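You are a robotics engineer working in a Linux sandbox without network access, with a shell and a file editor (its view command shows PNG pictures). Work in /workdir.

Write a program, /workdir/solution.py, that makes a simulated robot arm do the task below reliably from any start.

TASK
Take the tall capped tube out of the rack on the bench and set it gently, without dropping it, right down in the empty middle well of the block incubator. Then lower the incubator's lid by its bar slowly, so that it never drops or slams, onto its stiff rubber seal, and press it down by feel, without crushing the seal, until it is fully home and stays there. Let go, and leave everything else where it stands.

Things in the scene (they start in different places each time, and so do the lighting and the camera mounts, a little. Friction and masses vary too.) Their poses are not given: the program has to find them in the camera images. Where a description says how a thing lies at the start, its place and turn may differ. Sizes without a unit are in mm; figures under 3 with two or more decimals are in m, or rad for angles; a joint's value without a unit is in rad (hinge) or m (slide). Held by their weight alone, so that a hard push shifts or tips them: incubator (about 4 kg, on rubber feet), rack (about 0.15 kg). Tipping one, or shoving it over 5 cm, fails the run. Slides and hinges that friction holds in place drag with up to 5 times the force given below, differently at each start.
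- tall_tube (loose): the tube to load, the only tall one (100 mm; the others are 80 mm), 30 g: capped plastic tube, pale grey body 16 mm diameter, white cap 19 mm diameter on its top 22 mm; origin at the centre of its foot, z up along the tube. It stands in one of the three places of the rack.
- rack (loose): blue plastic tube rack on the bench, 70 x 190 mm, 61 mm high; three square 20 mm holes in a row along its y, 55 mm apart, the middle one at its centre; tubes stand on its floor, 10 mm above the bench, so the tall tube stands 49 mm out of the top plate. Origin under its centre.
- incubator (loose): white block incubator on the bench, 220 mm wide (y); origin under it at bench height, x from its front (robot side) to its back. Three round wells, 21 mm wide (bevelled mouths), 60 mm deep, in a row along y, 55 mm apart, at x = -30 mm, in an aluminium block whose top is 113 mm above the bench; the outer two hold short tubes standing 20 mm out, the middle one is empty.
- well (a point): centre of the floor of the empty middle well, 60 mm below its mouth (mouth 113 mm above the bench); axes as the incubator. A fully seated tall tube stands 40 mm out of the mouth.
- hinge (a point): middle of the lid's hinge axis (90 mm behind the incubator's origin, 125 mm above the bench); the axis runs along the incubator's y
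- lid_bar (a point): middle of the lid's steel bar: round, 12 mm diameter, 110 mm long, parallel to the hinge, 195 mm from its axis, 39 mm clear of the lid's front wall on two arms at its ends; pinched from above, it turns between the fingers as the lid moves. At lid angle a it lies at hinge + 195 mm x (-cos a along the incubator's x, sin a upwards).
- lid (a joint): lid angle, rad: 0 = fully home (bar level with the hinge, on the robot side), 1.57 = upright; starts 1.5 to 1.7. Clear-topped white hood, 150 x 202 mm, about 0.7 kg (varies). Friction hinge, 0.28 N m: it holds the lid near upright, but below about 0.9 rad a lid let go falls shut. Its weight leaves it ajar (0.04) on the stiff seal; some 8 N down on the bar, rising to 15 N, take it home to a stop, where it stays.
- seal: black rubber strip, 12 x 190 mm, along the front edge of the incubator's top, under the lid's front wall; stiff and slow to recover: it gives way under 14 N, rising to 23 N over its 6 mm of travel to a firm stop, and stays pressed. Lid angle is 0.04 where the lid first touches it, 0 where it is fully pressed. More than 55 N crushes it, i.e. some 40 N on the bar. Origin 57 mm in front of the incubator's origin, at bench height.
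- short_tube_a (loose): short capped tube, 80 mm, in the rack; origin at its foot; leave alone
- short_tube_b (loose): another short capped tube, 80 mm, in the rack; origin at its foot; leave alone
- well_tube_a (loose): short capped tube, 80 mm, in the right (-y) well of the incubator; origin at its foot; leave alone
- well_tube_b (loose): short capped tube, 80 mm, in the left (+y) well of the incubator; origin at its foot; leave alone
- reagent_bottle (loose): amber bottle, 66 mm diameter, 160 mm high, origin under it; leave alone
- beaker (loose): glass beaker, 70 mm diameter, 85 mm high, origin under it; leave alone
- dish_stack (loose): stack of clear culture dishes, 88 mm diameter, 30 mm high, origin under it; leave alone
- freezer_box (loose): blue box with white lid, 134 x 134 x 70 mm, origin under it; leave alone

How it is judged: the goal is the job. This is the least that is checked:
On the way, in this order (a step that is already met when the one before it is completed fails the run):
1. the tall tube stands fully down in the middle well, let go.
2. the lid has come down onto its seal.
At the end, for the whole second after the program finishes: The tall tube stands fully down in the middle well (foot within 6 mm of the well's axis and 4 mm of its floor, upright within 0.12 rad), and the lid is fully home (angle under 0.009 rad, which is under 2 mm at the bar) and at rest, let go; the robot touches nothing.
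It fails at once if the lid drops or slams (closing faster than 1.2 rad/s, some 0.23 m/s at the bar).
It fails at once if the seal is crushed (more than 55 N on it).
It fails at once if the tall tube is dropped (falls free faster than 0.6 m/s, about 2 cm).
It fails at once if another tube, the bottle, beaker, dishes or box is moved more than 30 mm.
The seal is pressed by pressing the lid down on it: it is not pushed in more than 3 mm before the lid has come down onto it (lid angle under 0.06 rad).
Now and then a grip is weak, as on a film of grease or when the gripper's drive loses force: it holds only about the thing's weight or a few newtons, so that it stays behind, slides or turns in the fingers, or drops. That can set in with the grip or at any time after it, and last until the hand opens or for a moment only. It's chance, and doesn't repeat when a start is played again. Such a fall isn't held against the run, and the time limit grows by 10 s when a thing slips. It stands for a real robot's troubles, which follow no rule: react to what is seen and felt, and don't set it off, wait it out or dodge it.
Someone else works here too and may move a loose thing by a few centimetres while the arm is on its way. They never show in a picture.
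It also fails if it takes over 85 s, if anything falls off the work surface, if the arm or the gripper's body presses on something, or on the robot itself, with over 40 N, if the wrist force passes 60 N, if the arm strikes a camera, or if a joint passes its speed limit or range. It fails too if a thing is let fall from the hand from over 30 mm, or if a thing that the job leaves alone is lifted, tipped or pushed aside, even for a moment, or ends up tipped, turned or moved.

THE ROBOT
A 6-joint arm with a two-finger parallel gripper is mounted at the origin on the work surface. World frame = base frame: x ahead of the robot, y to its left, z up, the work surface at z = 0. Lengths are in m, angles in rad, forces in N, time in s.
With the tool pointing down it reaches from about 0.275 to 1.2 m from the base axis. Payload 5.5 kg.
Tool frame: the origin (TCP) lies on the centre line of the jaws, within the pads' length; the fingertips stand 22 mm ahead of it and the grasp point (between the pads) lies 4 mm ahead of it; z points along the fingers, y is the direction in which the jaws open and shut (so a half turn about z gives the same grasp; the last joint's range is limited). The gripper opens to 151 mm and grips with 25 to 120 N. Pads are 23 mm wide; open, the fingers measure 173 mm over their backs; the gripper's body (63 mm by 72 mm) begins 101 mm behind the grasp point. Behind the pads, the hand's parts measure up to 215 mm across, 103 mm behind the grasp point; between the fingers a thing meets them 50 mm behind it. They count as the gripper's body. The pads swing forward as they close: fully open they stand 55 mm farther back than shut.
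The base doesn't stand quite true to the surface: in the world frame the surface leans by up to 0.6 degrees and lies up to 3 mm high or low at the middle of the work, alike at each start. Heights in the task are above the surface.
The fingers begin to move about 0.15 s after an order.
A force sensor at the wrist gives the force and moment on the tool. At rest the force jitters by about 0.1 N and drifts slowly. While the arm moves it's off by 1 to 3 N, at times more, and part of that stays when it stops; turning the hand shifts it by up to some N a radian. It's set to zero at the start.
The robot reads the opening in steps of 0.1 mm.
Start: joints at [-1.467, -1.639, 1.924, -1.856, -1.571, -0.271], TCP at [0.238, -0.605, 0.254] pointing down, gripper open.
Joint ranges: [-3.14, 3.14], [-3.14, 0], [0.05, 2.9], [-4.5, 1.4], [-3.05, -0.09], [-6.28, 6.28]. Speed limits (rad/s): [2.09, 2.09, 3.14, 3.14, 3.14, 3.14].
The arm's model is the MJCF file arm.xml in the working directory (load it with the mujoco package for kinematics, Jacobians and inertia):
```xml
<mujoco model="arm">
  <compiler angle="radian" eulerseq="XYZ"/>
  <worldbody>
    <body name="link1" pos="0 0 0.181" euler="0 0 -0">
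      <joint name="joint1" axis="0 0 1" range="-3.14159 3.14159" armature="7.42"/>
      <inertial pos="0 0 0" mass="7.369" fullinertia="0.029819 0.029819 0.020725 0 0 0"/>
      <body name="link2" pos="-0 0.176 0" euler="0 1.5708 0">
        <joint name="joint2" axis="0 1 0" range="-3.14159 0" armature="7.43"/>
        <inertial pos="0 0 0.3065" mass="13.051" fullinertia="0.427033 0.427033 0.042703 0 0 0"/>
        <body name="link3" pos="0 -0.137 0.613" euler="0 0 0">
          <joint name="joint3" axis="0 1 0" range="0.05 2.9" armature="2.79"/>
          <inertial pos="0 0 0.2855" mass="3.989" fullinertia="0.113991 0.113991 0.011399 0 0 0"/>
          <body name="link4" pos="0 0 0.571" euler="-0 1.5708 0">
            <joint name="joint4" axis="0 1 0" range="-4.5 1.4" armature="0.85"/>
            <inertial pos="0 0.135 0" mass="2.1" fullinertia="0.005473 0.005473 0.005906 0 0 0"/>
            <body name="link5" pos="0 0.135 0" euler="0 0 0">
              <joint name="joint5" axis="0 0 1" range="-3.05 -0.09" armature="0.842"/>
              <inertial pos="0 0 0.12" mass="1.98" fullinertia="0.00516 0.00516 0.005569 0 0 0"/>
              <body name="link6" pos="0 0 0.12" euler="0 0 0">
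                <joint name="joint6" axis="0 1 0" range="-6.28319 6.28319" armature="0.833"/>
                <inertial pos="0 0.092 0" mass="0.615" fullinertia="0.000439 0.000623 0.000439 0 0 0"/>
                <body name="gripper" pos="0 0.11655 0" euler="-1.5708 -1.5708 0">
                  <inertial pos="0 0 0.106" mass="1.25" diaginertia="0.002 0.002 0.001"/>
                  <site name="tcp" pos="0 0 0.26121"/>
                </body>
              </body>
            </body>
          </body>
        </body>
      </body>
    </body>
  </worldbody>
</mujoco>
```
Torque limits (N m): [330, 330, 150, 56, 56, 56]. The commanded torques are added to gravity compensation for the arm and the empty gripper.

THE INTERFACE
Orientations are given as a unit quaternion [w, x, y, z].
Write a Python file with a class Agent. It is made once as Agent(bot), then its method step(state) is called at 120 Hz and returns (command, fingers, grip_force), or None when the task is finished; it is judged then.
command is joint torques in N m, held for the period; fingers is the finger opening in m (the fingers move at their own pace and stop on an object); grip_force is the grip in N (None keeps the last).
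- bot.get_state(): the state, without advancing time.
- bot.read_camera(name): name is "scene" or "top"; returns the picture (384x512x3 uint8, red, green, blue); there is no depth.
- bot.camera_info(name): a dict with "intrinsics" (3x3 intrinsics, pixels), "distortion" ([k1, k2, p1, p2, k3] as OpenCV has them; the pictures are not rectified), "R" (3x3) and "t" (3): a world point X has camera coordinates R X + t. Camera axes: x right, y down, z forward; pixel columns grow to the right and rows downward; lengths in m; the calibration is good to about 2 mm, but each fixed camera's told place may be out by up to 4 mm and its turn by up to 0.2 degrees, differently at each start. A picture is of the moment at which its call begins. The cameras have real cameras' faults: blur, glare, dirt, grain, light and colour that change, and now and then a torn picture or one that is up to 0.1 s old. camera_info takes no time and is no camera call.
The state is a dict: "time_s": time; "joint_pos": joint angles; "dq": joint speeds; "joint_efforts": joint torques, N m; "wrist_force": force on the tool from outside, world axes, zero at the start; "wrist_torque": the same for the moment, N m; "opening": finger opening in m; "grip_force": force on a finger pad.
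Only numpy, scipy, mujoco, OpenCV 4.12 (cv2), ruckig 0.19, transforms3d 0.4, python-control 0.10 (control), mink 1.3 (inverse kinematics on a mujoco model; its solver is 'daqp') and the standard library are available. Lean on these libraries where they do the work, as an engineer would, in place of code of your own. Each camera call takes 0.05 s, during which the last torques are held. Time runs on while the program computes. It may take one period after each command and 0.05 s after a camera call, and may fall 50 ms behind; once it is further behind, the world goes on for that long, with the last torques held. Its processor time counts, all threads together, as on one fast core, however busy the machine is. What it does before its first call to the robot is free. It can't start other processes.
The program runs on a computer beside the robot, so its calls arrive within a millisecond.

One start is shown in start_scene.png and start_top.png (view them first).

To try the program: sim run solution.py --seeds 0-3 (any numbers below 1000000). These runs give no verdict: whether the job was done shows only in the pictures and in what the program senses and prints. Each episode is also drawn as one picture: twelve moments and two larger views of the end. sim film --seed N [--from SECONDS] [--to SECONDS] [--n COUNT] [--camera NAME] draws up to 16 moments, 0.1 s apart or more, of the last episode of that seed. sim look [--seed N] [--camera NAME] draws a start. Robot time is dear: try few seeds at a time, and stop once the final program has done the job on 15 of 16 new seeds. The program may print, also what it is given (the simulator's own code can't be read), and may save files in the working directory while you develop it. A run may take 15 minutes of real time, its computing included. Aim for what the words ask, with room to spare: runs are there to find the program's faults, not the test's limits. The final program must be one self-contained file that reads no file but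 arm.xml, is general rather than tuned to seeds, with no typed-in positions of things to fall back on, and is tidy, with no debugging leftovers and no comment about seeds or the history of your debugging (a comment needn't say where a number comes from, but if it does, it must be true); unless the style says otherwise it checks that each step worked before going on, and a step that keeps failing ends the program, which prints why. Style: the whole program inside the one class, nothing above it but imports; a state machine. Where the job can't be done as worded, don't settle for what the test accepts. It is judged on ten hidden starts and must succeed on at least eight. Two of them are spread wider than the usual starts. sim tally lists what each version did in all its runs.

```bash
cd /workdir; ls -la; cat arm.xml | head -5; sim --help; nproc; python -V
```

View /workdir/start_scene.png

View /workdir/start_top.png

```text
total 496
drwxr-xr-x  3 agent agent   4096 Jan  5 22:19 .
drwxr-xr-x 23 root  root    4096 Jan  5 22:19 ..
-rw-r--r--  1 agent agent   1917 Jan  1  1970 arm.xml
drwxr-xr-x  2 agent agent   4096 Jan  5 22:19 pics
-rw-r--r--  1 agent agent 310560 Jan  1  1970 start_scene.png
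-rw-r--r--  1 agent agent 176942 Jan  1  1970 start_top.png
<mujoco model="arm">
  <compiler angle="radian" eulerseq="XYZ"/>
  <worldbody>
    <body name="link1" pos="0 0 0.181" euler="0 0 -0">
      <joint name="joint1" axis="0 0 1" range="-3.14159 3.14159" armature="7.42"/>
usage: sim [-h] {run,look,film,tally} ...

positional arguments:
  {run,look,film,tally}

options:
  -h, --help            show this help message and exit
4
Python 3.13.15
```

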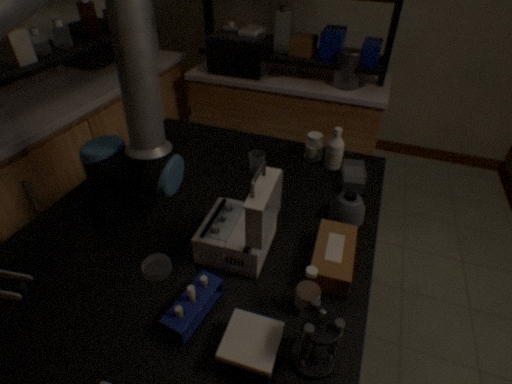

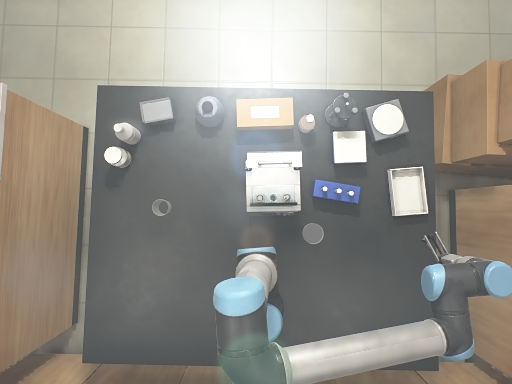

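```bash
cd /workdir; for c in run look film tally; do sim $c --help; done; ls pics; python -c "import matplotlib" ; python -c "import PIL"; pip list 2>/dev/null
```

```text
usage: sim run [-h] [--seeds SEEDS] [--film] program

positional arguments:
  program

options:
  -h, --help     show this help message and exit
  --seeds SEEDS
  --film
usage: sim look [-h] [--seed SEED] [--camera CAMERA]

options:
  -h, --help       show this help message and exit
  --seed SEED
  --camera CAMERA
usage: sim film [-h] [--seed SEED] [--from START] [--to STOP] [--n N]
                [--camera CAMERA]

options:
  -h, --help       show this help message and exit
  --seed SEED
  --from START
  --to STOP
  --n N
  --camera CAMERA
usage: sim tally [-h] [program]

positional arguments:
  program

options:
  -h, --help  show this help message and exit
```

```bash
cd /workdir; mkdir -p data; cat > cap.py <<'E'
import numpy as np, pickle, time, os
class Agent:
    def __init__(s, bot):
        s.bot=bot; s.q0=None; s.im={'scene':[], 'top':[]}; s.n=0
    def step(s, st):
        q=np.array(st['joint_pos'])
        if s.q0 is None: s.q0=q; print(st)
        s.n+=1
        if s.n%3==0:
            c='scene' if len(s.im['scene'])<=len(s.im['top']) else 'top'
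            s.im[c].append(s.bot.read_camera(c))
            if len(s.im['top'])==8:
                info={c:s.bot.camera_info(c) for c in s.im}
                print(info)
                tag='%06d'%(int(abs(info['top']['t'][0])*1e9)%1000000)
                print('TAG',tag)
                pickle.dump((info,s.im),open('data/cap_%s.pkl'%tag,'wb'))
                return None
        return np.array([100,100,50,10,10,10])*(s.q0-q)-np.array([30,30,10,3,3,3])*np.array(st['dq']),0.15,None
E
time sim run cap.py --seeds 0-11 > cap.log; head -c 5000 cap.log; grep -E "TAG|seed" cap.log; ls data pics
```

```text
seed 0: ran (2.49 s)
  peaks (forces smoothed over 0.04 s; joint_speed as a share of its limit): {'wrist_N': 0.52, 'joint_speed': 0.0}
  printed:
    {'time_s': 0.0, 'joint_pos': array([-1.46700168, -1.63833586,  1.9251598 , -1.85598974, -1.57080062,
           -0.2710045 ]), 'dq': array([ 1.14934018e-03, -6.65592773e-04, -2.32048210e-03, -9.61935277e-04,
           -1.91081240e-03, -7.52847595e-05]), 'joint_efforts': array([-1.11938098e-02, -4.01256706e+01, -4.72435784e+01, -4.53926961e+00,
            9.17755091e-03,  1.78599474e-03]), 'wrist_force': array([0., 0., 0.]), 'wrist_torque': array([-3.19994724e-05, -4.50242800e-04,  2.72356552e-04]), 'grip_force': 0.0, 'opening': 0.150795}
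    {'scene': {'intrinsics': array([[343.84,   0.  , 256.3 ],
           [  0.  , 343.68, 191.82],
           [  0.  ,   0.  ,   1.  ]]), 'distortion': array([-0.028 ,  0.0185,  0.    ,  0.    ,  0.    ]), 'R': array([[ 0.94411586,  0.32960786, -0.00197439],
           [ 0.20071311, -0.57964556, -0.78976279],
           [-0.26145647,  0.74523129, -0.61340919]]), 't': array([-0.53549764,  0.06125518,  1.33238502])}, 'top': {'intrinsics': array([[393.712,   0.   , 253.036],
           [  0.   , 393.712, 173.66 ],
           [  0.   ,   0.   ,   1.   ]]), 'distortion': array([0., 0., 0., 0., 0.]), 'R': array([[-0.00592365, -0.99997873, -0.00273127],
           [-0.99496008,  0.00616728, -0.100082  ],
           [ 0.10009671,  0.00212465, -0.99497544]]), 't': array([0.03424075, 0.57909224, 1.63602334])}}
    TAG 240753
seed 1: ran (2.49 s)
  peaks (forces smoothed over 0.04 s; joint_speed as a share of its limit): {'wrist_N': 0.51, 'joint_speed': 0.0}
  printed:
    {'time_s': 0.0, 'joint_pos': array([-1.46699955, -1.6383339 ,  1.92515682, -1.85599186, -1.57080001,
           -0.27099886]), 'dq': array([-0.00043109,  0.0004485 , -0.0019834 , -0.00010587,  0.00248704,
            0.00191886]), 'joint_efforts': array([-1.02293062e-02, -4.01315029e+01, -4.72413770e+01, -4.53860909e+00,
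            1.40924466e-02,  4.14876477e-03]), 'wrist_force': array([0., 0., 0.]), 'wrist_torque': array([0.00521857, 0.00347885, 0.00196641]), 'grip_force': 0.0, 'opening': 0.150795}
    {'scene': {'intrinsics': array([[343.84,   0.  , 256.3 ],
           [  0.  , 343.68, 191.82],
           [  0.  ,   0.  ,   1.  ]]), 'distortion': array([-0.028 ,  0.0185,  0.    ,  0.    ,  0.    ]), 'R': array([[ 0.94499478,  0.32705454,  0.00449422],
           [ 0.19312291, -0.54681646, -0.81467497],
           [-0.26398563,  0.77073153, -0.57990043]]), 't': array([-0.53820577,  0.0727455 ,  1.32157259])}, 'top': {'intrinsics': array([[393.712,   0.   , 253.036],
           [  0.   , 393.712, 173.66 ],
           [  0.   ,   0.   ,   1.   ]]), 'distortion': array([0., 0., 0., 0., 0.]), 'R': array([[-0.02016869, -0.99977459, -0.00663336],
           [-0.99406867,  0.02076189, -0.106754  ],
           [ 0.10686766,  0.00444093, -0.99426334]]), 't': array([0.0562654 , 0.57694286, 1.65613245])}}
    TAG 265400
seed 2: ran (2.49 s)
  peaks (forces smoothed over 0.04 s; joint_speed as a share of its limit): {'wrist_N': 0.52, 'joint_speed': 0.0}
  printed:
    {'time_s': 0.0, 'joint_pos': array([-1.46699668, -1.63833383,  1.92515819, -1.85598994, -1.57080233,
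           -0.27099715]), 'dq': array([-0.0007161 , -0.00097841,  0.00142156,  0.00081383,  0.00137964,
           -0.00175578]), 'joint_efforts': array([-1.11778318e-02, -4.01354235e+01, -4.72437522e+01, -4.53935827e+00,
            9.58112977e-03, -3.19693697e-03]), 'wrist_force': array([0., 0., 0.]), 'wrist_torque': array([-8.01109714e-05,  7.58144218e-04,  5.71711591e-04]), 'grip_force': 0.0, 'opening': 0.150795}
    {'scene': {'intrinsics': array([[343.84,   0.  , 256.3 ],
           [  0.  , 343.68, 191.82],
           [  0.  ,   0.  ,   1.  ]]), 'distortion': array([-0.028 ,  0.0185,  0.    ,  0.    ,  0.    ]), 'R': array([[ 0.94467869,  0.32715199, -0.02353202],
           [ 0.1834859 , -0.58657196, -0.78883855],
           [-0.27187332,  0.74088117, -0.61414981]]), 't': array([-0.53984483,  0.05888308,  1.33284592])}, 'top': {'intrinsics': array([[393.712,   0.   , 253.036],
           [  0.   , 393.712, 173.66 ],
           [  0.   ,   0.   ,   1.   ]]), 'distortion': array([0., 0., 0., 0., 0.]), 'R': array([[ 0.0149597 , -0.99974682,  0.01680812],
           [-0.99449856, -0.01661996, -0.10342339],
           [ 0.10367656, -0.01516847, -0.99449539]]), 't': array([0.01994058, 0.58305683, 1.66088202])}}
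    TAG 940575
seed 3: ran (2.49 s)
  peaks (forces smoothed over 0.04 s; joint_speed as a share of its limit): {'wrist_N': 0.5, 'joint_speed': 0.0}
  printed:
    {'time_s': 0.0, 'joint_pos': array([-1.46699875, -1.63833421,  1.92515607, -1.85599018, -1.57079714,
           -0.27099998]), 'dq': array([-0.00109247,  0.00118752,  0.00021833,  0.00126877, -0.00045666,
           -0.00121908]), 'joint_efforts': array([-1.49004232e-02, -4.01420104e+01, -4.72447542e+01, -4.53436837e+00,
            1.16799599seed 0: ran (2.49 s)
    TAG 240753
seed 1: ran (2.49 s)
    TAG 265400
seed 2: ran (2.49 s)
    TAG 940575
seed 3: ran (2.49 s)
    TAG 552177
seed 4: ran (2.49 s)
    TAG 499062
seed 5: ran (2.49 s)
    TAG 613406
seed 6: ran (2.49 s)
    TAG 681146
seed 7: ran (2.49 s)
    TAG 992318
seed 8: ran (2.49 s)
    TAG 418402
seed 9: ran (2.49 s)
    TAG 962794
seed 10: ran (2.49 s)
    TAG 085712
seed 11: ran (2.49 s)
    TAG 620743
seed 0 drawn, picture: /workdir/pics/film_12_0.png
seed 1 drawn, picture: /workdir/pics/film_12_1.png
seed 2 drawn, picture: /workdir/pics/film_12_2.png
seed 3 drawn, picture: /workdir/pics/film_12_3.png
seed 4 drawn, picture: /workdir/pics/film_12_4.png
seed 5 drawn, picture: /workdir/pics/film_12_5.png
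seed 6 drawn, picture: /workdir/pics/film_12_6.png
seed 7 drawn, picture: /workdir/pics/film_12_7.png
seed 8 drawn, picture: /workdir/pics/film_12_8.png
seed 9 drawn, picture: /workdir/pics/film_12_9.png
seed 10 drawn, picture: /workdir/pics/film_12_10.png
seed 11 drawn, picture: /workdir/pics/film_12_11.png
data:
cap_085712.pkl
cap_240753.pkl
cap_265400.pkl
cap_418402.pkl
cap_499062.pkl
cap_552177.pkl
cap_613406.pkl
cap_620743.pkl
cap_681146.pkl
cap_940575.pkl
cap_962794.pkl
cap_992318.pkl

pics:
film_12_0.png
film_12_1.png
film_12_10.png
film_12_11.png
film_12_2.png
film_12_3.png
film_12_4.png
film_12_5.png
film_12_6.png
film_12_7.png
film_12_8.png
film_12_9.png

real	0m43.603s
user	0m0.026s
sys	0m0.005s
```

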